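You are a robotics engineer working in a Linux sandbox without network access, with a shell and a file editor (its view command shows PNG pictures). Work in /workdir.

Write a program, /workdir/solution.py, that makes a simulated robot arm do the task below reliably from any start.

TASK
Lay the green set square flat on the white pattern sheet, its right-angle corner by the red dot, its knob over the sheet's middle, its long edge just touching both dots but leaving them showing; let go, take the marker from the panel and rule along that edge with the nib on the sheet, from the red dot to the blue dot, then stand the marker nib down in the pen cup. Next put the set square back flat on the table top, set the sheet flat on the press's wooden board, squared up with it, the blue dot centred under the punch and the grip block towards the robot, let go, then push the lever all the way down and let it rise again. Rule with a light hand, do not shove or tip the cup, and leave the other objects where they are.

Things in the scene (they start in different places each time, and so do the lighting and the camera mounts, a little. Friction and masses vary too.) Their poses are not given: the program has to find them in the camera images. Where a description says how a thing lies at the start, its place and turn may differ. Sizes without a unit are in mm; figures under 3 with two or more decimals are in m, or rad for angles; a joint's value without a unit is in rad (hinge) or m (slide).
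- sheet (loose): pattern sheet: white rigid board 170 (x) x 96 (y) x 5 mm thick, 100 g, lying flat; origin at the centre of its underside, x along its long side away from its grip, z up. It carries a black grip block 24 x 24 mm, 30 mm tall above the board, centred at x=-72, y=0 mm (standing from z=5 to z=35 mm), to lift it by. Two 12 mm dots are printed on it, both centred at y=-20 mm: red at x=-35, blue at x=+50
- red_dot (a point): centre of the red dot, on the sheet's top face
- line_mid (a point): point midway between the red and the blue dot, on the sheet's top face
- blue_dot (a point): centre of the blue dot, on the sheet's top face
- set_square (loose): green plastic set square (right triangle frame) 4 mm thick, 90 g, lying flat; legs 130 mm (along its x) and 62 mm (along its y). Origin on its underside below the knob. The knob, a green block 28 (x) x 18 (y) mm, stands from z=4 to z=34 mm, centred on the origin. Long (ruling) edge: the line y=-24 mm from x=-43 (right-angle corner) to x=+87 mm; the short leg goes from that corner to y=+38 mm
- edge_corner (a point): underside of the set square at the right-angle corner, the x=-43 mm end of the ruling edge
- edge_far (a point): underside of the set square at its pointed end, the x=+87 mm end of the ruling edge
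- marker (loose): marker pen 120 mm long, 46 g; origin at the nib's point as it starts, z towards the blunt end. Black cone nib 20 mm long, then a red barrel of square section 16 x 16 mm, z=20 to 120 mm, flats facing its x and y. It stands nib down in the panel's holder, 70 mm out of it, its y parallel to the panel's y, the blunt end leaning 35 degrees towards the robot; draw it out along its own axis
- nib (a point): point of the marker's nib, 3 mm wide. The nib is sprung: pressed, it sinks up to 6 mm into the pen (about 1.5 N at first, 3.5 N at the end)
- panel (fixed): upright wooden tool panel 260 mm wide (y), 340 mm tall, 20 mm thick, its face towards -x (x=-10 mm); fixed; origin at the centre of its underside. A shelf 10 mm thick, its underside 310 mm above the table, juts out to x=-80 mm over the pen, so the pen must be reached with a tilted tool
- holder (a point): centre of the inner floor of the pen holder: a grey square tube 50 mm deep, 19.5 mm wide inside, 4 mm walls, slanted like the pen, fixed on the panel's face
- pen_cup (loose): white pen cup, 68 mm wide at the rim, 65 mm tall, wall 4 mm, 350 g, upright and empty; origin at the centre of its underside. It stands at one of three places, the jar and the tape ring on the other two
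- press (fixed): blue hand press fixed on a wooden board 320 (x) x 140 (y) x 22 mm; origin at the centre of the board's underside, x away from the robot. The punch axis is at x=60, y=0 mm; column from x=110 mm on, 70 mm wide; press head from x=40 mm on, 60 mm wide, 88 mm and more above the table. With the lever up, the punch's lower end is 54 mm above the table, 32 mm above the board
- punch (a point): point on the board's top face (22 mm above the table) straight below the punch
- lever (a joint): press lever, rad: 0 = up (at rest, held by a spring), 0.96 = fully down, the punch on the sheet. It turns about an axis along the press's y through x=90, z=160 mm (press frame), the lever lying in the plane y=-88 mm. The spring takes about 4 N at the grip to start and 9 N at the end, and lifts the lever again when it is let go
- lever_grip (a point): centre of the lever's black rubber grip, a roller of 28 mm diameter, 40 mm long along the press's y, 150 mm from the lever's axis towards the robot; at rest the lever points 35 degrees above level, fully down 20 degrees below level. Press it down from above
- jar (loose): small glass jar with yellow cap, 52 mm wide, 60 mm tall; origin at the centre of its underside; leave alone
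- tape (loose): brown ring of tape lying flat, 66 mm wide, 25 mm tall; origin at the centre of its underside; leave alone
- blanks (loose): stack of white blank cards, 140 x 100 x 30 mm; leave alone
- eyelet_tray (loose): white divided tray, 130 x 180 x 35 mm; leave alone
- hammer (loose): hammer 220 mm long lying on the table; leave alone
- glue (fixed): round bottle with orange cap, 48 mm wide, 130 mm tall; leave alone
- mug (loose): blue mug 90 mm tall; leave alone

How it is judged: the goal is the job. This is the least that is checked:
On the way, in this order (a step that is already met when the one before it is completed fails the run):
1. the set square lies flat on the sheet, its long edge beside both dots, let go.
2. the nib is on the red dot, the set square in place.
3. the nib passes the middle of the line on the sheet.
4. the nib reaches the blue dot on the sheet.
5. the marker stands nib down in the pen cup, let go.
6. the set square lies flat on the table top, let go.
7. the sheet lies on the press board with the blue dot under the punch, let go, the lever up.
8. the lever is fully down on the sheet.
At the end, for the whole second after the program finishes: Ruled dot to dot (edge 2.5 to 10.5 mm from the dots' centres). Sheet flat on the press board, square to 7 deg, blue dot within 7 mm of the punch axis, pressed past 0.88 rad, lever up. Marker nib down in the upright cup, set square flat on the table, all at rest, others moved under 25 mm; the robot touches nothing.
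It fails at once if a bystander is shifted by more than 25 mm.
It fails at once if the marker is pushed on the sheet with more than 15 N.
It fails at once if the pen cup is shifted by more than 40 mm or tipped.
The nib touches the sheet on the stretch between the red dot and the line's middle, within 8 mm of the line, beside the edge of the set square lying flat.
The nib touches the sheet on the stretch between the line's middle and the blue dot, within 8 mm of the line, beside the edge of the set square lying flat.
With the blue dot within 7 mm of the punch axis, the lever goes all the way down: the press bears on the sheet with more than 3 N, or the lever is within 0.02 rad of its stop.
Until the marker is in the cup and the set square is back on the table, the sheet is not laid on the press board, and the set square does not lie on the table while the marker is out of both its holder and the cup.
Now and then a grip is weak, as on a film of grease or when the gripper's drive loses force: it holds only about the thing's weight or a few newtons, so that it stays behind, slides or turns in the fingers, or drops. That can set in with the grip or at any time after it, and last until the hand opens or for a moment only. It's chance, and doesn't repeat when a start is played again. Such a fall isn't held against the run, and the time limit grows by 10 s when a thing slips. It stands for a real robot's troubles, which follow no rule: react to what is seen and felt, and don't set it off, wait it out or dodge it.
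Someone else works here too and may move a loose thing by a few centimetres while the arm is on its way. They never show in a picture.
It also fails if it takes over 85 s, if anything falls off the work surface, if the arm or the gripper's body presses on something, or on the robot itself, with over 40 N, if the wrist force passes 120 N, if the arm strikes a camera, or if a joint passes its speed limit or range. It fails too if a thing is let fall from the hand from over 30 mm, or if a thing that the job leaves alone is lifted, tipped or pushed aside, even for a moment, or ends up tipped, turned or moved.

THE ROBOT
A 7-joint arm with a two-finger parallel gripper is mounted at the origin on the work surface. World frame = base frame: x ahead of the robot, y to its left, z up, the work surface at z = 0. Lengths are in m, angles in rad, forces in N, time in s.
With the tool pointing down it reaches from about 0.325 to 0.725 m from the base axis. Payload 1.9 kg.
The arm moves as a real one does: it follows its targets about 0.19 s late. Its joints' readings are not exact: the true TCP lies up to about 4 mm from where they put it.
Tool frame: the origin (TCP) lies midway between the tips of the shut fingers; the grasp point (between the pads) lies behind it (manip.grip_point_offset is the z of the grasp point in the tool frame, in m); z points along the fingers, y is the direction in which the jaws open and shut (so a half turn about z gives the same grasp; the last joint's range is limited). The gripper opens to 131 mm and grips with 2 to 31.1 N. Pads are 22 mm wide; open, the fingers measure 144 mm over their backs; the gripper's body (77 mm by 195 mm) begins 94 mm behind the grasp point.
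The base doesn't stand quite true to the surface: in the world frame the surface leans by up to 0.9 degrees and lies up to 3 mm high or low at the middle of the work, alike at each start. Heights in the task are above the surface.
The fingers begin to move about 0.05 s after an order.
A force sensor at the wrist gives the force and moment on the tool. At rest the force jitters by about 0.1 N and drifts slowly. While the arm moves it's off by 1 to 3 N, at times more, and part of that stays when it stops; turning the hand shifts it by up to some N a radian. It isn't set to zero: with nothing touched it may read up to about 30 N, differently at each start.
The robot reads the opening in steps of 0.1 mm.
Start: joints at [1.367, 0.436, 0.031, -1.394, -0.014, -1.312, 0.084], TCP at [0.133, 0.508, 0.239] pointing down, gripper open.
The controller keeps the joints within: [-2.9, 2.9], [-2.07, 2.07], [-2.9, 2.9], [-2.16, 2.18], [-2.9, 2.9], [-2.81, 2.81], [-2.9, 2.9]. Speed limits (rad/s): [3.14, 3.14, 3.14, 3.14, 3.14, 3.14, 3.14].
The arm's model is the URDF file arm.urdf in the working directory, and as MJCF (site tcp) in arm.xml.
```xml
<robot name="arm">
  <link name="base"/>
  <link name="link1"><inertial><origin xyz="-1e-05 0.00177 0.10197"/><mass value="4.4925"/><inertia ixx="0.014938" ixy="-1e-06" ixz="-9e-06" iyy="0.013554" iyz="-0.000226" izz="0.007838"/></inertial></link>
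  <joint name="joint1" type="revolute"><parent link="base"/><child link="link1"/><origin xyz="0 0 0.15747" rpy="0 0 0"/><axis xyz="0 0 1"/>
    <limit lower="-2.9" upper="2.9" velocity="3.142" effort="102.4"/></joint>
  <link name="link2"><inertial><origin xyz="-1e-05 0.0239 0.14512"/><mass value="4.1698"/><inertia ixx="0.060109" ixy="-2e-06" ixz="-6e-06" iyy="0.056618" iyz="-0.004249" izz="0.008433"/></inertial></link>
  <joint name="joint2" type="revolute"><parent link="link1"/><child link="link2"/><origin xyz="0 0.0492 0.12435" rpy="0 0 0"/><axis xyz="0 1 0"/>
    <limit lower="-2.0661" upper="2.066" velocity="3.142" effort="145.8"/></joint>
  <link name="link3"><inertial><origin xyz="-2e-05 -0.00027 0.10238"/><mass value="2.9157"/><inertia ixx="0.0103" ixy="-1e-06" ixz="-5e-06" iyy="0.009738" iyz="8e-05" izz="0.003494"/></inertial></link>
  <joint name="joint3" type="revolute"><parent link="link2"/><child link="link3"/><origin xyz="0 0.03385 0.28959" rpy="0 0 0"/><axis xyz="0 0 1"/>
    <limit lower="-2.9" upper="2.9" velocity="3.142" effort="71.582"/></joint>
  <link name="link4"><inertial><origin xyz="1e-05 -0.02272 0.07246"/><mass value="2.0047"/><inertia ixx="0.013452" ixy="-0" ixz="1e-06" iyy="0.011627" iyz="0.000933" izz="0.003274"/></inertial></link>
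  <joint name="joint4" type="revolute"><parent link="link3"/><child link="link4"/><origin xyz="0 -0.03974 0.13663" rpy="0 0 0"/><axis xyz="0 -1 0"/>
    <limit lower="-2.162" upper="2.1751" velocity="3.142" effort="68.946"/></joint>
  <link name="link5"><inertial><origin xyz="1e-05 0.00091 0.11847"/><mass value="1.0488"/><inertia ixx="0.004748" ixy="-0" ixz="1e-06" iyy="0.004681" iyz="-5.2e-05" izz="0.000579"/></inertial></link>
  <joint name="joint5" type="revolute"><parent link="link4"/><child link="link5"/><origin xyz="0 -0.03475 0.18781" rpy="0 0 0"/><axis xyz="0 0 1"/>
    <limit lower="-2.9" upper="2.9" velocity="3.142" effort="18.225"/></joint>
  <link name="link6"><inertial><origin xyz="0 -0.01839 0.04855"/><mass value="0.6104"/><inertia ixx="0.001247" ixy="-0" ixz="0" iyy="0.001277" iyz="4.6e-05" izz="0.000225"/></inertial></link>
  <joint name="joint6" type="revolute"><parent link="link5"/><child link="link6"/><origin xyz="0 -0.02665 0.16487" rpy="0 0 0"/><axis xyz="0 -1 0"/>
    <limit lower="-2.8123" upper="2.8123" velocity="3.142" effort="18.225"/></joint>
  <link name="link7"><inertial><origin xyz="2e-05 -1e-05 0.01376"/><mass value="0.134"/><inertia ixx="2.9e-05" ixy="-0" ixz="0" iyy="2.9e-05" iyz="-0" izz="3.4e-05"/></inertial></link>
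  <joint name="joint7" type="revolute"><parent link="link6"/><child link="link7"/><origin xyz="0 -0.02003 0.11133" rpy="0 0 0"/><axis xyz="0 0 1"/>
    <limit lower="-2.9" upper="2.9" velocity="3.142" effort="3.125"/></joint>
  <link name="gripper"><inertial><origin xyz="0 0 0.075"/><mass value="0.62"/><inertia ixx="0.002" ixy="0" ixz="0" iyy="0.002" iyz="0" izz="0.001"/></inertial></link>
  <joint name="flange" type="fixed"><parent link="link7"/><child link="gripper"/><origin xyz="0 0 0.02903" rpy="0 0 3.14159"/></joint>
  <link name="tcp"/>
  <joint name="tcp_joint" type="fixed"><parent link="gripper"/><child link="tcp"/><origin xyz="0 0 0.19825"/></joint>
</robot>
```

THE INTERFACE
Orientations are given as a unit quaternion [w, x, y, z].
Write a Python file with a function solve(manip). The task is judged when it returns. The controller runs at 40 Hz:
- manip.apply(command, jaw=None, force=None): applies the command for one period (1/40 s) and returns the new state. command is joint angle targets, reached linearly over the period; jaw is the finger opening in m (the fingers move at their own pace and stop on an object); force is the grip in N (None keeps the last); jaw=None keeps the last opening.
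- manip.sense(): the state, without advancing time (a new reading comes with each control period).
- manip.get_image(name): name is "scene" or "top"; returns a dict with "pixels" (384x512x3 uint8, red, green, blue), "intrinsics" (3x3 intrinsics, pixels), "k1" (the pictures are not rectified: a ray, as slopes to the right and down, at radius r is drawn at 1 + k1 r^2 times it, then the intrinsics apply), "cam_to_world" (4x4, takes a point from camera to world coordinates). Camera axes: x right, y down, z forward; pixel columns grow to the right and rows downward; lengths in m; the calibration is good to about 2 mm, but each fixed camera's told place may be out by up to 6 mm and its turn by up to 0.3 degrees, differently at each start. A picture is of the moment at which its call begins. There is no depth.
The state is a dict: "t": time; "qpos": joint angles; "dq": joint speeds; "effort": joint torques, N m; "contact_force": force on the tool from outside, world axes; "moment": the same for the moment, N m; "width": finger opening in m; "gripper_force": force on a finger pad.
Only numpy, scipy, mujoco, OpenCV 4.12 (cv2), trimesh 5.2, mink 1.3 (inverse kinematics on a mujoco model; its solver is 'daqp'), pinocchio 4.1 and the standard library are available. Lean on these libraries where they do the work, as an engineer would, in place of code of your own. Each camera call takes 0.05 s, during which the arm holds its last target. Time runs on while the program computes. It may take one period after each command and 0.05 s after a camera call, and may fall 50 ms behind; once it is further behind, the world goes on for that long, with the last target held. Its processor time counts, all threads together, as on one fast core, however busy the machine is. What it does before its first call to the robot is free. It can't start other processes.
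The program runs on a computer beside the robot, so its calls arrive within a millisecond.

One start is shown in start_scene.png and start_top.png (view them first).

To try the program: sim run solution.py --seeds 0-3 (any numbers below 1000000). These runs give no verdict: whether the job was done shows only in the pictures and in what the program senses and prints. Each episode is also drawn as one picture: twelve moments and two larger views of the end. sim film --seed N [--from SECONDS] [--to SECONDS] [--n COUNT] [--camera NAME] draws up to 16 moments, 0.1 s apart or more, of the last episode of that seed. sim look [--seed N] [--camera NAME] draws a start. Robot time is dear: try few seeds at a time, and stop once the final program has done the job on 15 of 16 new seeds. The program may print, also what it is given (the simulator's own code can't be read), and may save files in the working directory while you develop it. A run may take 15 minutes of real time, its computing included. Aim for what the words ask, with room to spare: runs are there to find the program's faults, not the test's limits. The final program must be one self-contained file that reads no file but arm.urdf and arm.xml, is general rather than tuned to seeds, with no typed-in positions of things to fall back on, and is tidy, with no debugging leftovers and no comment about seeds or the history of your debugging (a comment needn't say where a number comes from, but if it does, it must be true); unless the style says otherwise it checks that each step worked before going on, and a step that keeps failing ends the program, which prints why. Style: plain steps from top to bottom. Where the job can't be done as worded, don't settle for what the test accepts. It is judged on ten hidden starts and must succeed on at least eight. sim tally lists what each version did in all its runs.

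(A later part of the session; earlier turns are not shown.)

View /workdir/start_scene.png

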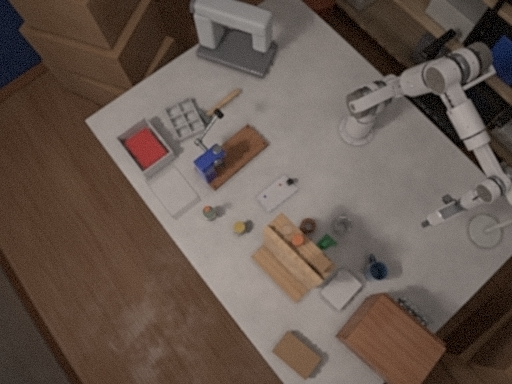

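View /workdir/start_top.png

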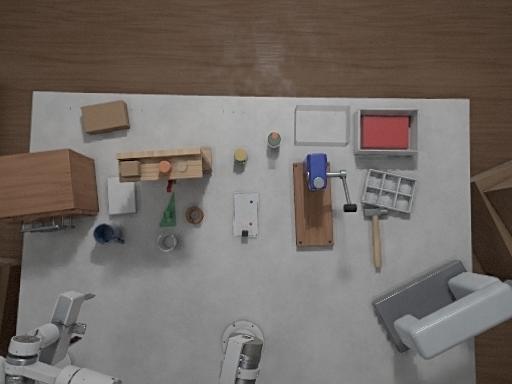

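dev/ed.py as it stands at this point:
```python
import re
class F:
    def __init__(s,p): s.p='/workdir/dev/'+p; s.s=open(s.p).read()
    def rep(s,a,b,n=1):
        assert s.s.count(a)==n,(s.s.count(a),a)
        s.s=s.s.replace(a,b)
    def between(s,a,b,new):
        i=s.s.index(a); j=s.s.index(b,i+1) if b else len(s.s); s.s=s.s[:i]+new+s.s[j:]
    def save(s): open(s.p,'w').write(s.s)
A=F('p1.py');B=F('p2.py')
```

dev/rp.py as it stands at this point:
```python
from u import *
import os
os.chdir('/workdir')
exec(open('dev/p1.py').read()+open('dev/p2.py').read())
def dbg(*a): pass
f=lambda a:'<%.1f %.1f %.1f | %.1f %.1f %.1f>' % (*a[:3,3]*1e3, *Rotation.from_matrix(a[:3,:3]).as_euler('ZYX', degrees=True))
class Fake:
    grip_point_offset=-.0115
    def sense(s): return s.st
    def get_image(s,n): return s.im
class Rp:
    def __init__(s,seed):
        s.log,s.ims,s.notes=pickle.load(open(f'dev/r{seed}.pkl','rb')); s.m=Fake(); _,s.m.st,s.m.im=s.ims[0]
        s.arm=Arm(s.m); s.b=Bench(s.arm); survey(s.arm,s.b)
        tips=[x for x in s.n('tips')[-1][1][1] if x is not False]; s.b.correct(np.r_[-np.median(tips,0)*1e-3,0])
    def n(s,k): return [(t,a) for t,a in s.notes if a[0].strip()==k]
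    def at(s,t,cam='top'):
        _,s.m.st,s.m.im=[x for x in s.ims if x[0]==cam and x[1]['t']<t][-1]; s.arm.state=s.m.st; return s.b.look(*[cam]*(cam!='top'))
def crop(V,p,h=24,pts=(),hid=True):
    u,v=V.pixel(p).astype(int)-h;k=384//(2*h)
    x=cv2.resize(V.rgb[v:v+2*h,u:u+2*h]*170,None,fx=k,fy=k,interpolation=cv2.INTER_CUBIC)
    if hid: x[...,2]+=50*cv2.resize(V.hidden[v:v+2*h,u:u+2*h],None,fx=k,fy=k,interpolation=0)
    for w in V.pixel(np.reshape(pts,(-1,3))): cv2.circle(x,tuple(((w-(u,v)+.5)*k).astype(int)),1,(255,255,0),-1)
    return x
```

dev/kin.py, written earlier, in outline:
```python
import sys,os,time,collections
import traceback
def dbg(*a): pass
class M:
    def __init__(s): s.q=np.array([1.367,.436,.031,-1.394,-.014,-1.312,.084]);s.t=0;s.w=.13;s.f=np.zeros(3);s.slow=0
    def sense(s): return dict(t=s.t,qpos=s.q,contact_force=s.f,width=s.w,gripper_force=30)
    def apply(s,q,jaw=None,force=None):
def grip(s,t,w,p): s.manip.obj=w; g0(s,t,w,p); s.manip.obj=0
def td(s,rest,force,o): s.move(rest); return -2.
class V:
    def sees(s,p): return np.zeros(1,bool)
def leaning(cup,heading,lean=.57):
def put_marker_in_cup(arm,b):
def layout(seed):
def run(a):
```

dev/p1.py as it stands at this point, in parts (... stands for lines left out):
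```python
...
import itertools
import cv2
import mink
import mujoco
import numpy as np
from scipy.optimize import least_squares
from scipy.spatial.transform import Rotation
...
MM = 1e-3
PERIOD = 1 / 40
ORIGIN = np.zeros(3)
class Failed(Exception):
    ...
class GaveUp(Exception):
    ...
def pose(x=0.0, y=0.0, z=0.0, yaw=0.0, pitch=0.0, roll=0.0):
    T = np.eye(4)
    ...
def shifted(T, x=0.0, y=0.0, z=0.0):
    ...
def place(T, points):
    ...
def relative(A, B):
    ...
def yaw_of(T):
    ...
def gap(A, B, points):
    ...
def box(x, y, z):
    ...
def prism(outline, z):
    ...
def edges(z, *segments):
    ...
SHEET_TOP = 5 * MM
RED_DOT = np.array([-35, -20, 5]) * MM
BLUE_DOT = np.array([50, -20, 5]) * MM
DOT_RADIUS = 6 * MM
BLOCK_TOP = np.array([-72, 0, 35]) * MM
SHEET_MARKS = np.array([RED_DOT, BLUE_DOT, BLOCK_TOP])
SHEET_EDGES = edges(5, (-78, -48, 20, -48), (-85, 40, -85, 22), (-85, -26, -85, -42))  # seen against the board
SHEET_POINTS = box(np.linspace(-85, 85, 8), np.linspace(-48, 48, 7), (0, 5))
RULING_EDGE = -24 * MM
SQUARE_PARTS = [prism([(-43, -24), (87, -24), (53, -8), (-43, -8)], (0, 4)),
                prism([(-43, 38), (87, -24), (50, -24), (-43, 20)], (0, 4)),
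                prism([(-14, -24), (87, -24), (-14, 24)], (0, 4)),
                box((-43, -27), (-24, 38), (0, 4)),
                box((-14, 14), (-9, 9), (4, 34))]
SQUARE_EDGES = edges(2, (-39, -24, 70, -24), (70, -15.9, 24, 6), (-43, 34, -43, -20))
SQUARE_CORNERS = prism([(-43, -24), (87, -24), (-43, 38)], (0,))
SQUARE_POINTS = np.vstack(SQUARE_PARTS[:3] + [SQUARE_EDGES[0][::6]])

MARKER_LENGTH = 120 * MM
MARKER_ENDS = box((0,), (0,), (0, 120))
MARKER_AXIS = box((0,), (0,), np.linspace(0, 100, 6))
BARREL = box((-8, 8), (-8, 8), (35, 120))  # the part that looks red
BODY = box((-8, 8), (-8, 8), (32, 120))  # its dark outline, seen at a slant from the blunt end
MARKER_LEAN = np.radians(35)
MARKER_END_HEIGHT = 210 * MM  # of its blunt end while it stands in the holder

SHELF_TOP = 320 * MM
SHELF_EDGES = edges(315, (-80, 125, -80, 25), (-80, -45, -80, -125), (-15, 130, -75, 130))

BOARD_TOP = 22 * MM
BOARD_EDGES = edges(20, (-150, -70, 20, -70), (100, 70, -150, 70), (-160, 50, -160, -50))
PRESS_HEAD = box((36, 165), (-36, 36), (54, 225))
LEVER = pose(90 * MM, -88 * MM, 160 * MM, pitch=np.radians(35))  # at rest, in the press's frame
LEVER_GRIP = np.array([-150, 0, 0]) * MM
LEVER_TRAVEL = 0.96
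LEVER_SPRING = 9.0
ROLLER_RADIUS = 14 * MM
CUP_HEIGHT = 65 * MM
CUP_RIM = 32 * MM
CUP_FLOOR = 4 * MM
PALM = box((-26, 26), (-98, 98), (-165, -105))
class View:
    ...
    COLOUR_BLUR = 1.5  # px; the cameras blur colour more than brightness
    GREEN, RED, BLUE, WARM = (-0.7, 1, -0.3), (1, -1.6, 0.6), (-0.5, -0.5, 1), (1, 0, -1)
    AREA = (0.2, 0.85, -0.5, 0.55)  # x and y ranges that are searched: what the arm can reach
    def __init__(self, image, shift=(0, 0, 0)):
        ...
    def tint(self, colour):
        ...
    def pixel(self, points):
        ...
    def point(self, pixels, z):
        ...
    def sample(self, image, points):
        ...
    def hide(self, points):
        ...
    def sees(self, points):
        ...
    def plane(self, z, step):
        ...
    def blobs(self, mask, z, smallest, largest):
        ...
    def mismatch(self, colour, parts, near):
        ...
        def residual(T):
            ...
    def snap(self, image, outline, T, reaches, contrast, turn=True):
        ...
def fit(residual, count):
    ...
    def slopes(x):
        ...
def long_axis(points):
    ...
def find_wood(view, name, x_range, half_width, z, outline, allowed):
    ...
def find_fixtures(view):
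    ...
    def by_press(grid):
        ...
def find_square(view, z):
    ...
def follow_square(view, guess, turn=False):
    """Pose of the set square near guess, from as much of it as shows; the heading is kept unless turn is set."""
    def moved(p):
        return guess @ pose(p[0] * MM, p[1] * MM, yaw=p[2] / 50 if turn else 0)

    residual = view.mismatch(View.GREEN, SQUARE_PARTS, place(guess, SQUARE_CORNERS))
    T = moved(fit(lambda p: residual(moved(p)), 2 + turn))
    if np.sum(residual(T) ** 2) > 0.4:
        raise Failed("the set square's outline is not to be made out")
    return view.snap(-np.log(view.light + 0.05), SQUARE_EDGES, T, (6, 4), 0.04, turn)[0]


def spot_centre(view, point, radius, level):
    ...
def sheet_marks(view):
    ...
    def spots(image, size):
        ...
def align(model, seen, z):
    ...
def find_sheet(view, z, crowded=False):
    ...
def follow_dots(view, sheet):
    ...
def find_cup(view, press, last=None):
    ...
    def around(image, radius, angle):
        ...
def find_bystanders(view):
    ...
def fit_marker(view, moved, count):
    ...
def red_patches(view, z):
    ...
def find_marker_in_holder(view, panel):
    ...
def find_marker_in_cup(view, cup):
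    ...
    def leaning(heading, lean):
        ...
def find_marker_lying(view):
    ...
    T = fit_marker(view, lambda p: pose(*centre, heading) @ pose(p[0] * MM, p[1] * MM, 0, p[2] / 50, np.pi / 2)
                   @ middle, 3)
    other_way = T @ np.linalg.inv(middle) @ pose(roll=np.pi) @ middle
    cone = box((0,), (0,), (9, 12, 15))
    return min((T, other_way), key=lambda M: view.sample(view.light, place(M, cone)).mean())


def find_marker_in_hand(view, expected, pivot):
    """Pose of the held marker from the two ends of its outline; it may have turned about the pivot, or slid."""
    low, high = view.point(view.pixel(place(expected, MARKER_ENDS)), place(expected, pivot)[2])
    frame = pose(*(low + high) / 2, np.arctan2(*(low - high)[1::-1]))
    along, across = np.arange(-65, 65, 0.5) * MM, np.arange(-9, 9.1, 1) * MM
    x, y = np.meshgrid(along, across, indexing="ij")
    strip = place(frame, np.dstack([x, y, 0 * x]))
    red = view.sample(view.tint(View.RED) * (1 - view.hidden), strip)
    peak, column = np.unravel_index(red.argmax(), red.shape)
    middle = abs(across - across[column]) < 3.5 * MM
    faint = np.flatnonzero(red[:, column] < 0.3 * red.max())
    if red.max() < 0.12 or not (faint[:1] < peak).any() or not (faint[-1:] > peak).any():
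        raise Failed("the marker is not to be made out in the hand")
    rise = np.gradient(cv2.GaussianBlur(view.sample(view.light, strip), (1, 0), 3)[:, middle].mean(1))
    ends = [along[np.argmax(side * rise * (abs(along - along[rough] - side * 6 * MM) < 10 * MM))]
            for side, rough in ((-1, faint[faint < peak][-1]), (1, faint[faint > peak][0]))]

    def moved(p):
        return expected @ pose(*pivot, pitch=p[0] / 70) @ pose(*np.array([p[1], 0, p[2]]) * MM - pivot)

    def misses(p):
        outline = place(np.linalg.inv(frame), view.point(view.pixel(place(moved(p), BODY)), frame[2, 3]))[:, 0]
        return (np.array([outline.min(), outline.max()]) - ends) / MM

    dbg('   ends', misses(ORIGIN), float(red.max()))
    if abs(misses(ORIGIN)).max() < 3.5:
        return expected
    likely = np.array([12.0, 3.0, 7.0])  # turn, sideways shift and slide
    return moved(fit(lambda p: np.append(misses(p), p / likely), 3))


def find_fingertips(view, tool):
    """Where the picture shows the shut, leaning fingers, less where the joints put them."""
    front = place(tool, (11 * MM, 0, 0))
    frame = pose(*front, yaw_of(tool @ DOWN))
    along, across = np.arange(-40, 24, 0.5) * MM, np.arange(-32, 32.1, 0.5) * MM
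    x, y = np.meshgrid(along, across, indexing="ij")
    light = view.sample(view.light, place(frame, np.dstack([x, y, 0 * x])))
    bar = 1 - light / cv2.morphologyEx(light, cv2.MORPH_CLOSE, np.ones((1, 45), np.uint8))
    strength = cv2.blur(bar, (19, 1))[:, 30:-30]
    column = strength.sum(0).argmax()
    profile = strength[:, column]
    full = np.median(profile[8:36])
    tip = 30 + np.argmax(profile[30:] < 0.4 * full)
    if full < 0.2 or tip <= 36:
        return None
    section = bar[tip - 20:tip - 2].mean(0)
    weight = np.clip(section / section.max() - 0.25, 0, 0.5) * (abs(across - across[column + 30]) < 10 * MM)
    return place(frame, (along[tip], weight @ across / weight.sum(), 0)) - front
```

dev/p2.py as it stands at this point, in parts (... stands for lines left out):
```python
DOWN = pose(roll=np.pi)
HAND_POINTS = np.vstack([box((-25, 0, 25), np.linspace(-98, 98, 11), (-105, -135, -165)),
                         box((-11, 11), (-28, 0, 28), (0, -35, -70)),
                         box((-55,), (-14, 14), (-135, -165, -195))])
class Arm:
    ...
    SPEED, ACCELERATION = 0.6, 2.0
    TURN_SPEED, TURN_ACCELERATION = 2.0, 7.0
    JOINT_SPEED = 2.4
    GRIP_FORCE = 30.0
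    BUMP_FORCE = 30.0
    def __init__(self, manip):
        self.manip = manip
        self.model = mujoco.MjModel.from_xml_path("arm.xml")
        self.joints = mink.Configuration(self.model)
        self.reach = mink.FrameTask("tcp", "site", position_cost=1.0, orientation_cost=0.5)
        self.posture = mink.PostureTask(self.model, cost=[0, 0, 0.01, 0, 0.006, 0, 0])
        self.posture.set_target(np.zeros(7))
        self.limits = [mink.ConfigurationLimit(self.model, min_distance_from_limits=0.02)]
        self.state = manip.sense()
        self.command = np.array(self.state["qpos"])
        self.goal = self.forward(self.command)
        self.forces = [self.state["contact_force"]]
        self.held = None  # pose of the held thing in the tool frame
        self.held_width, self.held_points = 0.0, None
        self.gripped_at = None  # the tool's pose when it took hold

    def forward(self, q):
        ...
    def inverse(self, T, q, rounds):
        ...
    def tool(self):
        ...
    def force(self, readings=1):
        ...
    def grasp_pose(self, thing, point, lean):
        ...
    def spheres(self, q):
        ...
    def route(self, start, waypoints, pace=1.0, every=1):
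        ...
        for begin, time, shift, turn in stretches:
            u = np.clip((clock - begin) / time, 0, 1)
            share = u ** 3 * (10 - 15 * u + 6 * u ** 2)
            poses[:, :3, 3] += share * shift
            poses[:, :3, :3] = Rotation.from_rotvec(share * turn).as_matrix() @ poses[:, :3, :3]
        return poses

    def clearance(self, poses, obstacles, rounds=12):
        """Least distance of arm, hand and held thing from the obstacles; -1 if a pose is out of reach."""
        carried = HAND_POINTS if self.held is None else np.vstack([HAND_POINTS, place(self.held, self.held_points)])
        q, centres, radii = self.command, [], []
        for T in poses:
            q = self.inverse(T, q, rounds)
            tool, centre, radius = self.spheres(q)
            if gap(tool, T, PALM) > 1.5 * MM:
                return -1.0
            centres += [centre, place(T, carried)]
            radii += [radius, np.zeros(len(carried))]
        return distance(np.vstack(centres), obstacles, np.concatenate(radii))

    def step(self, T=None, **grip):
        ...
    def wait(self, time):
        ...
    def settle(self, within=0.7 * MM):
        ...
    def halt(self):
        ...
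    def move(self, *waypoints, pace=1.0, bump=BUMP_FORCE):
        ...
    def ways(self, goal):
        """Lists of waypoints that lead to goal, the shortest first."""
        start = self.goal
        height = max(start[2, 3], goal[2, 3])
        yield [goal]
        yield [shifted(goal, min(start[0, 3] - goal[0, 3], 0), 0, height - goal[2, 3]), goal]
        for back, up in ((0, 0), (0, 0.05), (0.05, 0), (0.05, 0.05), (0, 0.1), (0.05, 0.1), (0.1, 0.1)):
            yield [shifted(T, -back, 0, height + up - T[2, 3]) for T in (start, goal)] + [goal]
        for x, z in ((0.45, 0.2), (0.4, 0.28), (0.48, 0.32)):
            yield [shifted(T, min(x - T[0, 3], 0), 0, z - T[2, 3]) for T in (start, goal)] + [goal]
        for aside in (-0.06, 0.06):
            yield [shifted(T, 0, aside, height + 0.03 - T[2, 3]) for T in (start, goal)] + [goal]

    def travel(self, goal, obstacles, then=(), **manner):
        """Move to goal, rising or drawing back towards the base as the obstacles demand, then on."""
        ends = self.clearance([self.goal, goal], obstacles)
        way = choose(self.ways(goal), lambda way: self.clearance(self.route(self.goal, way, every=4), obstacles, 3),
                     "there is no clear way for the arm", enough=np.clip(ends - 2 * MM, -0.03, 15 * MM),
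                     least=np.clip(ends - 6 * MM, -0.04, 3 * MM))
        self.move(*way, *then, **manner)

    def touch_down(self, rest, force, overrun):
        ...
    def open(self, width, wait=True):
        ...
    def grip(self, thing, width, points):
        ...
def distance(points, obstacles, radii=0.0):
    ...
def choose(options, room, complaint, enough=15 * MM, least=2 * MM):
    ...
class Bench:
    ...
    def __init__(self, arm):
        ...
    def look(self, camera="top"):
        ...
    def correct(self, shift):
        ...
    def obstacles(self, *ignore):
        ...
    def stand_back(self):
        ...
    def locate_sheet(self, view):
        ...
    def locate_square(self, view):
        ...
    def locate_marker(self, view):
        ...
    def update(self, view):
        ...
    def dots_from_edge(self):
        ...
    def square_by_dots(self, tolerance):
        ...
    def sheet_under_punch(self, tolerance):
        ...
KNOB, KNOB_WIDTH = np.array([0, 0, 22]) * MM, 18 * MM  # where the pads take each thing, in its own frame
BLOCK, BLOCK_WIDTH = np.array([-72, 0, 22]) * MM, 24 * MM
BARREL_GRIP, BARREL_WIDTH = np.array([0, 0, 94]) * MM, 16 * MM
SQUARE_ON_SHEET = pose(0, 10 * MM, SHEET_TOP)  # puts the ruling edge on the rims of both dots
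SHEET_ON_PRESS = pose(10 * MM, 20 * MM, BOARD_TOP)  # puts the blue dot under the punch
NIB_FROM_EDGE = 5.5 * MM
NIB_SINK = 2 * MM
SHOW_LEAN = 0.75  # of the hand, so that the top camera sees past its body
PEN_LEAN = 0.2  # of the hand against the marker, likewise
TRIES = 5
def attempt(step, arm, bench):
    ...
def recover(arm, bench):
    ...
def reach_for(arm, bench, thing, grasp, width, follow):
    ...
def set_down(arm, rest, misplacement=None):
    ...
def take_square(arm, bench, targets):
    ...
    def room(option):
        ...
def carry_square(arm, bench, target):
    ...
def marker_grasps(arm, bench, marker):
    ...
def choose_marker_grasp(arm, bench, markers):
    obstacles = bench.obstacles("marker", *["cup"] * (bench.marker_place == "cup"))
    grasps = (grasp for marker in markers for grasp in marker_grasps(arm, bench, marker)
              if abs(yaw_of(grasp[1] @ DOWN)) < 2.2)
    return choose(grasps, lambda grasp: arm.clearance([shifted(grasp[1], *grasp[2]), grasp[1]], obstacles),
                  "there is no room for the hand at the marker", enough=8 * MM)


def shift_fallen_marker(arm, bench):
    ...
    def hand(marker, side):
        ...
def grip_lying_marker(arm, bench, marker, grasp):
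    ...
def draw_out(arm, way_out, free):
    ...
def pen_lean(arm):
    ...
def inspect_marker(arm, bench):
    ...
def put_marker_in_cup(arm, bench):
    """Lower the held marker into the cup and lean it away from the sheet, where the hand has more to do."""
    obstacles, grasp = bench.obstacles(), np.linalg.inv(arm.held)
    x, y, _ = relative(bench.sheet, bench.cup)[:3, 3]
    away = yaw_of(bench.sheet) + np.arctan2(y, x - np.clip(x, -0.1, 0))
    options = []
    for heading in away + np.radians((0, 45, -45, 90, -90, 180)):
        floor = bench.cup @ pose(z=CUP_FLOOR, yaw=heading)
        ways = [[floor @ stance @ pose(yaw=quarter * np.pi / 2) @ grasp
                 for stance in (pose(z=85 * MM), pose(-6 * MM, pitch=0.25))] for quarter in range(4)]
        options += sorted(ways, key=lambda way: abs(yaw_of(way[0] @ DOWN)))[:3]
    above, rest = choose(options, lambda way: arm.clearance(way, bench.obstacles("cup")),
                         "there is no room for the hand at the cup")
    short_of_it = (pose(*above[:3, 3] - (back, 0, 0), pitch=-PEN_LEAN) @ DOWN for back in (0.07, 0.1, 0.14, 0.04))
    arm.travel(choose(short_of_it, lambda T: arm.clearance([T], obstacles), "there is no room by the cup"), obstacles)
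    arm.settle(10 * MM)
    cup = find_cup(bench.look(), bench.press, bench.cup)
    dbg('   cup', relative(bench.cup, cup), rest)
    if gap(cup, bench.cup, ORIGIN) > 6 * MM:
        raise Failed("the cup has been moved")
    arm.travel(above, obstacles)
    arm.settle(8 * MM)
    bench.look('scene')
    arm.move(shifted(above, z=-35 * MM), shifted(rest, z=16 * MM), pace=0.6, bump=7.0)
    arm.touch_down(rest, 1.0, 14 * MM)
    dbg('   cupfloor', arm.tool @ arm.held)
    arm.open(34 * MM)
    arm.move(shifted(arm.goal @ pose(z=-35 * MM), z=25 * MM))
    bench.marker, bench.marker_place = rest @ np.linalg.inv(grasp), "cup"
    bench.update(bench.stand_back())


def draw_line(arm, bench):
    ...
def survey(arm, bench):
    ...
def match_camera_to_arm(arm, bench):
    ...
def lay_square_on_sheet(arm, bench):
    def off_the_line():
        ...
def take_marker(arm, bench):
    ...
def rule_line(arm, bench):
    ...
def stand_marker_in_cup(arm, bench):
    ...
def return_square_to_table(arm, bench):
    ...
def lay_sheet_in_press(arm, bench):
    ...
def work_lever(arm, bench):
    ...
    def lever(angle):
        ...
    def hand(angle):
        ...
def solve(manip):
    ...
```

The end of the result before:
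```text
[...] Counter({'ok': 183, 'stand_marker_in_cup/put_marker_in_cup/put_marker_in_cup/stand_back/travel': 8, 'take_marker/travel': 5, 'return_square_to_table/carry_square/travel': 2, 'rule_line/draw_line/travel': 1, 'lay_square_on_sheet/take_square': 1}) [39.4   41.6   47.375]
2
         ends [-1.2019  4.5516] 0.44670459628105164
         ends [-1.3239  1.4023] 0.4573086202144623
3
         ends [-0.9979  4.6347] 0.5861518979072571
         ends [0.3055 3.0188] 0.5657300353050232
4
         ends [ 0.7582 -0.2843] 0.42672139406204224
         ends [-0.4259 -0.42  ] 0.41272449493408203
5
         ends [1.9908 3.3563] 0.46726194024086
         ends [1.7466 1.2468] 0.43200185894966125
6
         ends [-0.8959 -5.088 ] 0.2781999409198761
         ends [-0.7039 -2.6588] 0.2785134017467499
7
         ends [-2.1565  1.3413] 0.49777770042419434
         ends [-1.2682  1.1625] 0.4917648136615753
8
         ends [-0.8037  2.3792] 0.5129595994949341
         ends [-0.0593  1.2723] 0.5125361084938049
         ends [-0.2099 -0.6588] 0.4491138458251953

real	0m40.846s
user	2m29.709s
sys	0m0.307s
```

```bash
cd /workdir/dev; python3 - <<'E'
from ed import *
A.rep("np.arange(-65, 65, 0.5) * MM, np.arange(-9, 9.1, 1) * MM","np.arange(-65, 75, 0.5) * MM, np.arange(-24, 24.1, 1) * MM")
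A.rep("(1 - view.hidden), strip)","(1 - view.hidden), strip) * (abs(across) < 9 * MM)")
A.between("    rise = np.gradient(","    def moved(p):\n        return expected",'''    back, front = along[faint[faint < peak][-1]], along[faint[faint > peak][0]]
    light = view.sample(view.light, strip)
    fall = -np.gradient(light[:, middle].mean(1))
    dark = narrow_dark(light, 25)[:, middle].mean(1)
    dark = dark > 0.3 * dark[abs(along - front) < 8 * MM].max()
    ends = [along[np.argmax(fall * (abs(along - back) < 7 * MM))],
            along[dark & (along < front + 22 * MM)].max(initial=front)]

''')
A.rep("BODY = box((-8, 8), (-8, 8), (32, 120))  # its dark outline, seen at a slant from the blunt end","BODY = np.vstack([BARREL, (0, 0, 6 * MM)])  # what shows of it: the nib's very point is too fine")
A.rep("1 - light / cv2.morphologyEx(light, cv2.MORPH_CLOSE, np.ones((1, 45), np.uint8))","narrow_dark(light, 45)")
A.rep("def find_marker_in_hand",'''def narrow_dark(light, width):
    """By what share each sample is darker than its row's surround, for things narrower than width samples."""
    return 1 - light / (cv2.morphologyEx(light, cv2.MORPH_CLOSE, np.ones((1, width), np.uint8)) + 1e-6)


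def find_marker_in_hand''')
A.save()
E
cat > t4.py <<'E'
import rp,sys
from rp import *
rp.dbg=lambda *a: print('  ',a[1].round(1),end='') if a[0].strip() in('ends',) else 0
for sd in map(int,sys.argv[1:]):
    r=Rp(sd);print('\n',sd,end='')
    held=relative(r.arm.grasp_pose(np.eye(4),BARREL_GRIP,.2),np.eye(4))
    for t,a in r.n('inhand'):
        V=r.at(t);T=r.arm.tool@held; find_marker_in_hand(V,T,BARREL_GRIP+(0,0,.006))
E
python3 t4.py 2 3 4 5 6 7 8; cat > why.py <<'E'
import kin,sys
from kin import *
tr=Arm.travel
def travel(s,goal,obs,**k):
    try: tr(s,goal,obs,**k)
    except Failed:
        print(' goal',f(goal),'q',s.command.round(2),'ends',s.clearance([s.goal,goal],obs))
        for w in list(s.ways(goal))[:14:3]:
            q=s.command;G=[];C=[]
            for T in s.route(s.goal,w,every=4):
                q=s.inverse(T,q,3);t,c,r=s.spheres(q);G.append((round(gap(t,T,PALM)*1e3,1),tuple(q.round(2).tolist())))
                for i,o in enumerate(obs): C+=[(round(distance(c,[o],r)*1e3),i,'arm'),(round(distance(place(T,HAND_POINTS),[o])*1e3),i,'hand')]
            print('   ',max(G),min(C))
        raise
Arm.travel=travel
for sd in sys.argv[2:]: print(run((int(sd),sys.argv[1]))[:2])
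E
python3 why.py nominal 3 134 26 186 84 156
```

```text

 2   [-1.7  4.7]   [-1.8  1.8]
 3   [-1.  -0.4]   [-0.2  4.7]
 4   [0.8 2. ]   [0.1 1.1]
 5   [2.  3.3]   [1.7 2.5]
 6   [-1.4 -1.2]   [-1.2 -0.9]
 7   [-2.2  1.1]   [-1.8  1.7]
 8   [-0.8  0.8]   [0.4 1. ]   [-0.2  1.2] goal <531 216 232 | 4 -46 180> q [-0.02  0.   -0.   -2.07  0.   -1.07 -0.02] ends 0.02294387171608006
    (np.float64(2.1), (0.98, 0.31, -0.47, -2.14, -1.58, -0.23, 2.01)) (23, 12, 'hand')
    (np.float64(2.1), (0.98, 0.31, -0.47, -2.14, -1.58, -0.23, 2.01)) (23, 12, 'hand')
    (np.float64(2.1), (0.98, 0.31, -0.47, -2.14, -1.58, -0.23, 2.01)) (23, 12, 'hand')
    (np.float64(2.4), (1.54, 0.25, -1.01, -2.14, -0.07, -0.44, 0.6)) (23, 12, 'hand')
    (np.float64(2.5), (1.02, 0.29, -0.56, -2.14, -1.5, -0.18, 1.89)) (23, 12, 'hand')
(3, 'take_marker/travel/travel')
 goal <548 228 232 | 7 -46 180> q [-0.04  0.01 -0.   -2.07  0.   -1.07 -0.04] ends 0.022943871716080144
    (np.float64(2.0), (0.82, 0.27, -0.32, -2.14, -1.47, -0.22, 1.82)) (23, 12, 'hand')
    (np.float64(1.5), (0.74, 0.27, -0.23, -2.14, -1.65, -0.24, 1.99)) (23, 12, 'hand')
    (np.float64(1.5), (0.74, 0.27, -0.23, -2.14, -1.65, -0.24, 1.99)) (23, 12, 'hand')
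    (np.float64(2.2), (1.54, 0.25, -1.01, -2.14, -0.04, -0.42, 0.56)) (23, 12, 'hand')
    (np.float64(2.0), (0.79, 0.22, -0.37, -2.14, -1.44, -0.17, 1.71)) (23, 12, 'hand')
(134, 'take_marker/travel/travel')
 goal <310 -23 200 | 0 0 180> q [-0.07  1.3   0.04 -0.04  0.16 -2.06 -1.58] ends -1.0
    (np.float64(9.0), (-0.06, 1.39, 0.08, 0.17, 0.13, -2.17, -1.56)) (18, 12, 'hand')
    (np.float64(39.3), (-0.09, 1.14, 0.03, -0.17, 0.18, -2.08, -1.55)) (24, 12, 'hand')
    (np.float64(59.5), (-0.09, 1.26, 0.14, 0.24, 0.12, -2.37, -1.47)) (24, 12, 'hand')
    (np.float64(5.9), (-0.06, 1.37, 0.07, 0.11, 0.13, -2.15, -1.57)) (20, 12, 'hand')
    (np.float64(41.6), (-0.16, 1.14, 0.03, -0.22, 0.16, -2.05, -1.62)) (24, 12, 'hand')
(26, 'stand_marker_in_cup/put_marker_in_cup/put_marker_in_cup/stand_back/travel/travel')
 goal <310 32 200 | 0 0 180> q [ 0.03  1.29  0.03 -0.08  0.13 -2.05 -1.72] ends -1.0
    (np.float64(5.5), (0.03, 1.36, 0.06, 0.09, 0.1, -2.15, -1.7)) (17, 12, 'hand')
    (np.float64(39.4), (0.01, 1.11, 0.03, -0.23, 0.15, -2.07, -1.69)) (24, 12, 'hand')
    (np.float64(56.4), (-0.01, 1.03, 0.04, -0.24, 0.15, -2.14, -1.63)) (23, 12, 'hand')
    (np.float64(2.2), (0.03, 1.33, 0.05, 0.03, 0.11, -2.12, -1.71)) (19, 12, 'hand')
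    (np.float64(35.0), (-0.05, 1.14, 0.02, -0.22, 0.14, -2.07, -1.76)) (24, 12, 'hand')
(186, 'stand_marker_in_cup/put_marker_in_cup/put_marker_in_cup/stand_back/travel/travel')
 goal <549 294 56 | 18 -14 180> q [ 0.26  0.49 -0.04 -2.03 -0.07 -0.37  0.25] ends 0.012817655015976795
    (np.float64(0.0), (0.61, 0.69, -0.03, -1.59, -0.08, -0.62, 0.34)) (-6, 10, 'hand')
    (np.float64(0.0), (0.61, 0.69, -0.03, -1.59, -0.08, -0.62, 0.34)) (12, 4, 'hand')
    (np.float64(0.0), (0.61, 0.69, -0.03, -1.59, -0.08, -0.62, 0.34)) (9, 2, 'hand')
    (np.float64(0.0), (0.68, 0.4, -0.01, -1.71, -0.12, -0.8, 0.44)) (19, 4, 'hand')
    (np.float64(0.0), (0.61, 0.69, -0.03, -1.59, -0.08, -0.62, 0.34)) (18, 9, 'hand')
(84, 'return_square_to_table/carry_square/travel/travel')
 goal <429 -38 143 | -9 -11 180> q [-1.09  0.27  0.82 -2.14 -2.88  0.13  2.54] ends -1.0
    (np.float64(23.2), (-1.08, 0.26, 0.81, -2.14, -2.88, 0.14, 2.54)) (34, 6, 'hand')
    (np.float64(22.4), (-1.12, 0.25, 0.85, -2.14, -2.88, 0.14, 2.54)) (32, 6, 'hand')
    (np.float64(22.7), (-1.11, 0.26, 0.84, -2.14, -2.88, 0.14, 2.54)) (32, 6, 'hand')
    (np.float64(74.9), (0.62, 0.49, -1.2, -2.14, -1.53, 0.67, 1.38)) (34, 6, 'hand')
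    (np.float64(22.6), (-1.12, 0.27, 0.85, -2.14, -2.88, 0.14, 2.53)) (14, 6, 'hand')
(156, 'rule_line/draw_line/travel/travel')
```

```bash
cd /workdir/dev; python3 - <<'E'
from ed import *
A.rep("(0, 0, 6 * MM)])  #","(0, 0, 9 * MM)])  #")
B.rep('''        self.joints = mink''','''        self.model.jnt_range[3, 1] = -0.35  # keep the elbow from straightening
        self.model.jnt_range[4] = -1.2, 1.2  # and the wrist from flipping over
        self.joints = mink''')
B.rep("cost=[0, 0, 0.01, 0, 0.006, 0, 0]","cost=eval(__import__('os').environ['C'])")
B.rep("obstacles, rounds=12):","obstacles, in_passing=False):")
B.rep("q = self.inverse(T, q, rounds)\n            tool","q = self.inverse(T, q, 3 if in_passing else 12)\n            tool")
B.rep("PALM) > 1.5 * MM","PALM) > (4 if in_passing else 1) * MM");B.rep("obstacles, 3),","obstacles, True),")
B.rep("ends = self.clearance([self.goal, goal], obstacles)","ends = min(self.clearance([self.goal], obstacles, True), self.clearance([goal] * 5, obstacles, True))" if 0 else "ends = self.clearance([self.forward(self.command), goal], obstacles)")
B.between("        for aside in (-0.06","    def travel",'''        for offset in np.random.default_rng(0).uniform((-0.1, -0.08, 0), (0.06, 0.08, 0.14), (25, 2, 3)):
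            yield [shifted(T, x, y, height + z - T[2, 3]) for T, (x, y, z) in zip((start, goal), offset)] + [goal]

''')
B.rep("arm.clearance([shifted(grasp[1], *grasp[2]), grasp[1]], obstacles),\n                  ","arm.clearance([shifted(grasp[1], *share * grasp[2]) for share in (1, 0.5, 0)],\n                                                      obstacles),\n                  ")
B.rep("arm.clearance(way, bench.obstacles(\"cup\"))","arm.clearance([*way, shifted(way[1], z=55 * MM)], bench.obstacles(\"cup\"))")
B.rep("arm.move(shifted(arm.goal @ pose(z=-35 * MM), z=25 * MM))","arm.move(shifted(rest, z=55 * MM))")
A.save();B.save()
E
for c in "[0,0,.01,0,.006,0,0]" "[0,0,.007,0,.007,0,0]" "[0,0,.005,0,.008,0,0]"; do C=$c python3 kin.py nominal 200; done
```

```text
38 stand_marker_in_cup/put_marker_in_cup/put_marker_in_cup cup<538 152 0 | 0 0 0> panel<654 214 0 | 0 0 0> sheet<492 22 0 | -6 0 0> at<590 -20 200 | 0 -37 180> mk<551 214 210 | -180 -55 -180>
119 stand_marker_in_cup/put_marker_in_cup/put_marker_in_cup cup<666 27 0 | 0 0 0> panel<694 208 0 | -1 0 0> sheet<549 -64 0 | -12 0 0> at<590 -80 200 | 0 -43 180> mk<591 210 210 | 179 -55 180>
165 lay_square_on_sheet/take_square cup<536 188 0 | 0 0 0> panel<672 261 0 | 4 0 0> sheet<476 48 0 | 14 0 0> at<590 -20 200 | 0 -43 180> mk<570 254 210 | -176 -55 -180>
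Counter({'ok': 197, 'stand_marker_in_cup/put_marker_in_cup/put_marker_in_cup': 2, 'lay_square_on_sheet/take_square': 1}) [39.3  41.7  45.85]
79 stand_marker_in_cup/put_marker_in_cup/put_marker_in_cup cup<309 225 0 | 0 0 0> panel<704 208 0 | 7 0 0> sheet<510 -28 0 | -11 0 0> at<620 -140 200 | 0 -43 180> mk<602 196 210 | -173 -55 180>
119 stand_marker_in_cup/put_marker_in_cup/put_marker_in_cup cup<666 27 0 | 0 0 0> panel<694 208 0 | -1 0 0> sheet<549 -64 0 | -12 0 0> at<590 -80 200 | 0 -43 180> mk<591 210 210 | 179 -55 180>
165 lay_square_on_sheet/take_square cup<536 188 0 | 0 0 0> panel<672 261 0 | 4 0 0> sheet<476 48 0 | 14 0 0> at<590 -20 200 | 0 -43 180> mk<570 254 210 | -176 -55 -180>
Counter({'ok': 197, 'stand_marker_in_cup/put_marker_in_cup/put_marker_in_cup': 2, 'lay_square_on_sheet/take_square': 1}) [38.725 41.3   45.25 ]
119 stand_marker_in_cup/put_marker_in_cup/put_marker_in_cup cup<666 27 0 | 0 0 0> panel<694 208 0 | -1 0 0> sheet<549 -64 0 | -12 0 0> at<590 -80 200 | 0 -43 180> mk<591 210 210 | 179 -55 180>
165 lay_square_on_sheet/take_square cup<536 188 0 | 0 0 0> panel<672 261 0 | 4 0 0> sheet<476 48 0 | 14 0 0> at<590 -20 200 | 0 -43 180> mk<570 254 210 | -176 -55 -180>
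Counter({'ok': 198, 'stand_marker_in_cup/put_marker_in_cup/put_marker_in_cup': 1, 'lay_square_on_sheet/take_square': 1}) [38.625  41.2125 45.35  ]
```

```bash
cd /workdir/dev; python3 - <<'E'
from ed import *
B.rep("cost=eval(__import__('os').environ['C'])","cost=[0, 0, 0.005, 0, 0.008, 0, 0]")
B.rep("for heading in away + np.radians((0, 45, -45, 90, -90, 180)):","for slant, heading in itertools.product((0, 0.2), away + np.radians((0, 45, -45, 90, -90, 135, -135, 180))):")
B.rep("(pose(z=85 * MM), pose(-6","(pose(z=85 * MM, pitch=slant), pose(-6")
B.rep("""                         "there is no room for the hand at the cup")""","""                         "there is no room for the hand at the cup", enough=12 * MM)""")
B.save()
E
python3 kin.py nominal 200;python3 kin.py cup 80; python3 kin.py fall 80
```

```text
165 lay_square_on_sheet/take_square cup<536 188 0 | 0 0 0> panel<672 261 0 | 4 0 0> sheet<476 48 0 | 14 0 0> at<590 -20 200 | 0 -43 180> mk<570 254 210 | -176 -55 -180>
Counter({'ok': 199, 'lay_square_on_sheet/take_square': 1}) [38.625 41.2   45.35 ]
1 rule_line/attempt/take_marker/choose_marker_grasp cup<635 53 0 | 0 0 0> panel<707 216 0 | -2 0 0> sheet<467 9 0 | 12 0 0> at<310 47 200 | 0 0 180> mk<673 27 105 | -34 -57 -0>
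2 rule_line/attempt/take_marker/choose_marker_grasp cup<491 167 0 | 0 0 0> panel<658 231 0 | 5 0 0> sheet<483 -68 0 | -6 0 0> at<310 80 200 | 0 0 180> mk<531 190 105 | 30 -57 0>
3 rule_line/attempt/take_marker/choose_marker_grasp cup<653 35 0 | 0 0 0> panel<646 225 0 | 4 0 0> sheet<511 -55 0 | 7 0 0> at<310 34 200 | 0 0 180> mk<697 24 105 | -14 -57 -0>
8 rule_line/attempt/take_marker/choose_marker_grasp cup<650 29 0 | 0 0 0> panel<663 304 0 | -5 0 0> sheet<507 -28 0 | -11 0 0> at<310 35 200 | 0 0 180> mk<697 28 105 | -2 -57 0>
18 rule_line/attempt/take_marker/choose_marker_grasp cup<688 -17 0 | 0 0 0> panel<641 297 0 | -8 0 0> sheet<517 -27 0 | 11 0 0> at<310 -17 200 | 0 0 180> mk<734 -16 105 | 2 -57 -0>
19 rule_line/attempt/take_marker/choose_marker_grasp cup<664 -17 0 | 0 0 0> panel<672 282 0 | -1 0 0> sheet<526 -7 0 | -11 0 0> at<310 -18 200 | 0 0 180> mk<706 -36 105 | -25 -57 -0>
20 rule_line/attempt/take_marker/choose_marker_grasp cup<446 183 0 | 0 0 0> panel<660 248 0 | -9 0 0> sheet<474 48 0 | 6 0 0> at<310 80 200 | 0 0 180> mk<492 191 105 | 10 -57 0>
26 rule_line/attempt/take_marker/choose_marker_grasp cup<653 -19 0 | 0 0 0> panel<707 217 0 | 2 0 0> sheet<509 -26 0 | -12 0 0> at<310 -7 200 | 0 0 180> mk<696 -3 105 | 21 -57 0>
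32 rule_line/attempt/take_marker/choose_marker_grasp cup<695 42 0 | 0 0 0> panel<697 301 0 | -8 0 0> sheet<500 -1 0 | -13 0 0> at<310 45 200 | 0 0 180> mk<737 61 105 | 25 -57 -0>
35 rule_line/attempt/take_marker/choose_marker_grasp cup<635 -2 0 | 0 0 0> panel<663 290 0 | -6 0 0> sheet<472 12 0 | -10 0 0> at<310 -4 200 | 0 0 180> mk<678 -19 105 | -21 -57 0>
36 rule_line/attempt/take_marker/choose_marker_grasp cup<662 -10 0 | 0 0 0> panel<672 259 0 | -6 0 0> sheet<473 -16 0 | 8 0 0> at<310 -10 200 | 0 0 180> mk<702 13 105 | 30 -57 0>
42 rule_line/attempt/take_marker/choose_marker_grasp cup<684 14 0 | 0 0 0> panel<703 282 0 | -7 0 0> sheet<530 18 0 | 13 0 0> at<310 13 200 | 0 0 180> mk<728 2 105 | -15 -57 0>
45 rule_line/attempt/take_marker/choose_marker_grasp cup<695 57 0 | 0 0 0> panel<680 255 0 | 4 0 0> sheet<541 -1 0 | -3 0 0> at<310 45 200 | -0 0 180> mk<722 19 105 | -55 -57 0>
48 rule_line/attempt/take_marker/choose_marker_grasp cup<684 41 0 | 0 0 0> panel<667 263 0 | -1 0 0> sheet<521 -9 0 | 8 0 0> at<310 36 200 | 0 0 180> mk<729 49 105 | 10 -57 -0>
50 rule_line/attempt/take_marker/choose_marker_grasp cup<676 59 0 | 0 0 0> panel<695 288 0 | -1 0 0> sheet<471 -6 0 | -3 0 0> at<310 55 200 | 0 0 180> mk<715 33 105 | -34 -57 0>
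54 rule_line/attempt/take_marker/choose_marker_grasp cup<697 39 0 | 0 0 0> panel<683 300 0 | 7 0 0> sheet<507 4 0 | -10 0 0> at<310 42 200 | 0 0 180> mk<738 17 105 | -27 -57 -0>
55 rule_line/attempt/take_marker/choose_marker_grasp cup<677 21 0 | 0 0 0> panel<698 291 0 | -7 0 0> sheet<532 43 0 | -12 0 0> at<310 18 200 | 0 0 180> mk<719 40 105 | 24 -57 -0>
57 rule_line/attempt/take_marker/choose_marker_grasp cup<657 -15 0 | 0 0 0> panel<677 272 0 | -6 0 0> sheet<472 21 0 | 14 0 0> at<310 -18 200 | 0 0 180> mk<688 -49 105 | -48 -57 0>
61 rule_line/attempt/take_marker/choose_marker_grasp cup<680 21 0 | 0 0 0> panel<688 217 0 | 6 0 0> sheet<476 12 0 | 13 0 0> at<310 9 200 | 0 0 180> mk<721 -0 105 | -27 -57 0>
74 rule_line/attempt/take_marker/choose_marker_grasp cup<700 33 0 | 0 0 0> panel<671 256 0 | -1 0 0> sheet<495 -58 0 | 13 0 0> at<310 49 200 | -0 0 180> mk<693 79 105 | 98 -57 0>
78 rule_line/attempt/take_marker/choose_marker_grasp cup<704 -19 0 | 0 0 0> panel<669 296 0 | -1 0 0> sheet<501 -34 0 | 2 0 0> at<310 -17 200 | 0 0 180> mk<750 -23 105 | -6 -57 -0>
Counter({'ok': 59, 'rule_line/attempt/take_marker/choose_marker_grasp': 21}) [46.875 50.25  56.425]
7 rule_line/inspect_marker/travel cup<501 160 0 | 0 0 0> panel<684 294 0 | 4 0 0> sheet<466 28 0 | 9 0 0> at<385 219 83 | -106 -56 -180> mk<395 253 8 | 74 0 -0>
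9 rule_line/attempt/take_marker/shift_fallen_marker/travel cup<456 130 0 | 0 0 0> panel<702 296 0 | 3 0 0> sheet<500 1 0 | -1 0 0> at<654 156 53 | 105 0 180> mk<640 209 8 | 105 0 0>
10 rule_line/attempt/take_marker/shift_fallen_marker/grip_lying_marker/travel cup<312 236 0 | 0 0 0> panel<708 254 0 | -5 0 0> sheet<529 -56 0 | -7 0 0> at<310 80 200 | 0 0 180> mk<686 263 8 | -28 0 0>
12 rule_line/attempt/take_marker/shift_fallen_marker/grip_lying_marker/travel cup<490 151 0 | 0 0 0> panel<658 299 0 | -7 0 0> sheet<529 -61 0 | 11 0 0> at<310 80 200 | 0 0 180> mk<631 367 8 | 82 0 0>
16 rule_line/attempt/take_marker/shift_fallen_marker/grip_lying_marker/travel cup<555 199 0 | 0 0 0> panel<680 245 0 | -9 0 0> sheet<548 32 0 | -13 0 0> at<310 80 200 | 0 0 180> mk<637 214 8 | 54 0 0>
17 rule_line/inspect_marker/travel cup<540 113 0 | 0 0 0> panel<699 217 0 | -0 0 0> sheet<506 1 0 | 7 0 0> at<385 139 83 | -106 -56 -180> mk<395 173 8 | 74 0 -0>
28 rule_line/inspect_marker/travel cup<324 243 0 | 0 0 0> panel<700 286 0 | -10 0 0> sheet<516 49 0 | 13 0 0> at<385 -81 83 | -106 -56 -180> mk<395 -47 8 | 74 0 -0>
36 rule_line/inspect_marker/travel cup<662 -10 0 | 0 0 0> panel<672 259 0 | -6 0 0> sheet<473 -16 0 | 8 0 0> at<385 139 83 | -106 -56 -180> mk<395 173 8 | 74 0 -0>
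42 rule_line/inspect_marker/travel cup<684 14 0 | 0 0 0> panel<703 282 0 | -7 0 0> sheet<530 18 0 | 13 0 0> at<385 -81 83 | -106 -56 -180> mk<395 -47 8 | 74 0 -0>
46 rule_line/inspect_marker/travel cup<471 126 0 | 0 0 0> panel<653 267 0 | -2 0 0> sheet<535 7 0 | 11 0 0> at<385 -81 83 | -106 -56 -180> mk<395 -47 8 | 74 0 -0>
52 rule_line/draw_line cup<309 229 0 | 0 0 0> panel<683 260 0 | -1 0 0> sheet<503 -73 0 | -7 0 0> at<590 -0 200 | 0 3 180> mk<395 67 8 | -74 0 -0>
54 rule_line/inspect_marker/travel cup<697 39 0 | 0 0 0> panel<683 300 0 | 7 0 0> sheet<507 4 0 | -10 0 0> at<385 139 83 | -106 -56 -180> mk<395 173 8 | 74 0 -0>
57 rule_line/attempt/take_marker/choose_marker_grasp cup<657 -15 0 | 0 0 0> panel<677 272 0 | -6 0 0> sheet<472 21 0 | 14 0 0> at<440 200 46 | 74 0 180> mk<455 253 8 | 74 0 -0>
60 rule_line/attempt/take_marker/shift_fallen_marker/choose_marker_grasp cup<557 183 0 | 0 0 0> panel<688 220 0 | 5 0 0> sheet<483 42 0 | -13 0 0> at<310 80 200 | 0 0 180> mk<631 177 8 | 107 0 0>
61 rule_line/attempt/take_marker/shift_fallen_marker/grip_lying_marker/travel cup<680 21 0 | 0 0 0> panel<688 217 0 | 6 0 0> sheet<476 12 0 | 13 0 0> at<310 80 200 | 0 0 180> mk<656 268 8 | 32 0 0>
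64 rule_line/inspect_marker/travel cup<496 178 0 | 0 0 0> panel<642 294 0 | -10 0 0> sheet<488 39 0 | -13 0 0> at<385 -81 83 | -106 -56 -180> mk<395 -47 8 | 74 0 -0>
67 rule_line/inspect_marker/travel cup<657 8 0 | 0 0 0> panel<669 213 0 | -1 0 0> sheet<494 -31 0 | -12 0 0> at<385 139 83 | -106 -56 -180> mk<395 173 8 | 74 0 -0>
70 rule_line/inspect_marker/travel cup<468 138 0 | 0 0 0> panel<667 276 0 | -5 0 0> sheet<485 -75 0 | 8 0 0> at<385 219 83 | -106 -56 -180> mk<395 253 8 | 74 0 -0>
72 rule_line/draw_line cup<355 274 0 | 0 0 0> panel<699 201 0 | -7 0 0> sheet<519 -69 0 | -6 0 0> at<590 -60 200 | 0 3 180> mk<395 67 8 | -74 0 -0>
74 rule_line/inspect_marker/travel cup<700 33 0 | 0 0 0> panel<671 256 0 | -1 0 0> sheet<495 -58 0 | 13 0 0> at<386 140 81 | -106 -47 -180> mk<395 173 8 | 74 0 -0>
75 rule_line/inspect_marker/travel cup<539 164 0 | 0 0 0> panel<665 245 0 | -8 0 0> sheet<474 29 0 | -9 0 0> at<385 -81 83 | -106 -56 -180> mk<395 -47 8 | 74 0 -0>
78 rule_line/inspect_marker/travel cup<704 -19 0 | 0 0 0> panel<669 296 0 | -1 0 0> sheet<501 -34 0 | 2 0 0> at<386 140 81 | -106 -47 -180> mk<395 173 8 | 74 0 -0>
79 rule_line/inspect_marker/travel cup<309 225 0 | 0 0 0> panel<704 208 0 | 7 0 0> sheet<510 -28 0 | -11 0 0> at<385 219 83 | -106 -56 -180> mk<395 253 8 | 74 0 -0>
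Counter({'ok': 57, 'rule_line/inspect_marker/travel': 14, 'rule_line/attempt/take_marker/shift_fallen_marker/grip_lying_marker/travel': 4, 'rule_line/draw_line': 2, 'rule_line/attempt/take_marker/shift_fallen_marker/travel': 1, 'rule_line/attempt/take_marker/choose_marker_grasp': 1, 'rule_line/attempt/take_marker/shift_fallen_marker/choose_marker_grasp': 1}) [46.55  53.375 57.15 ]
```

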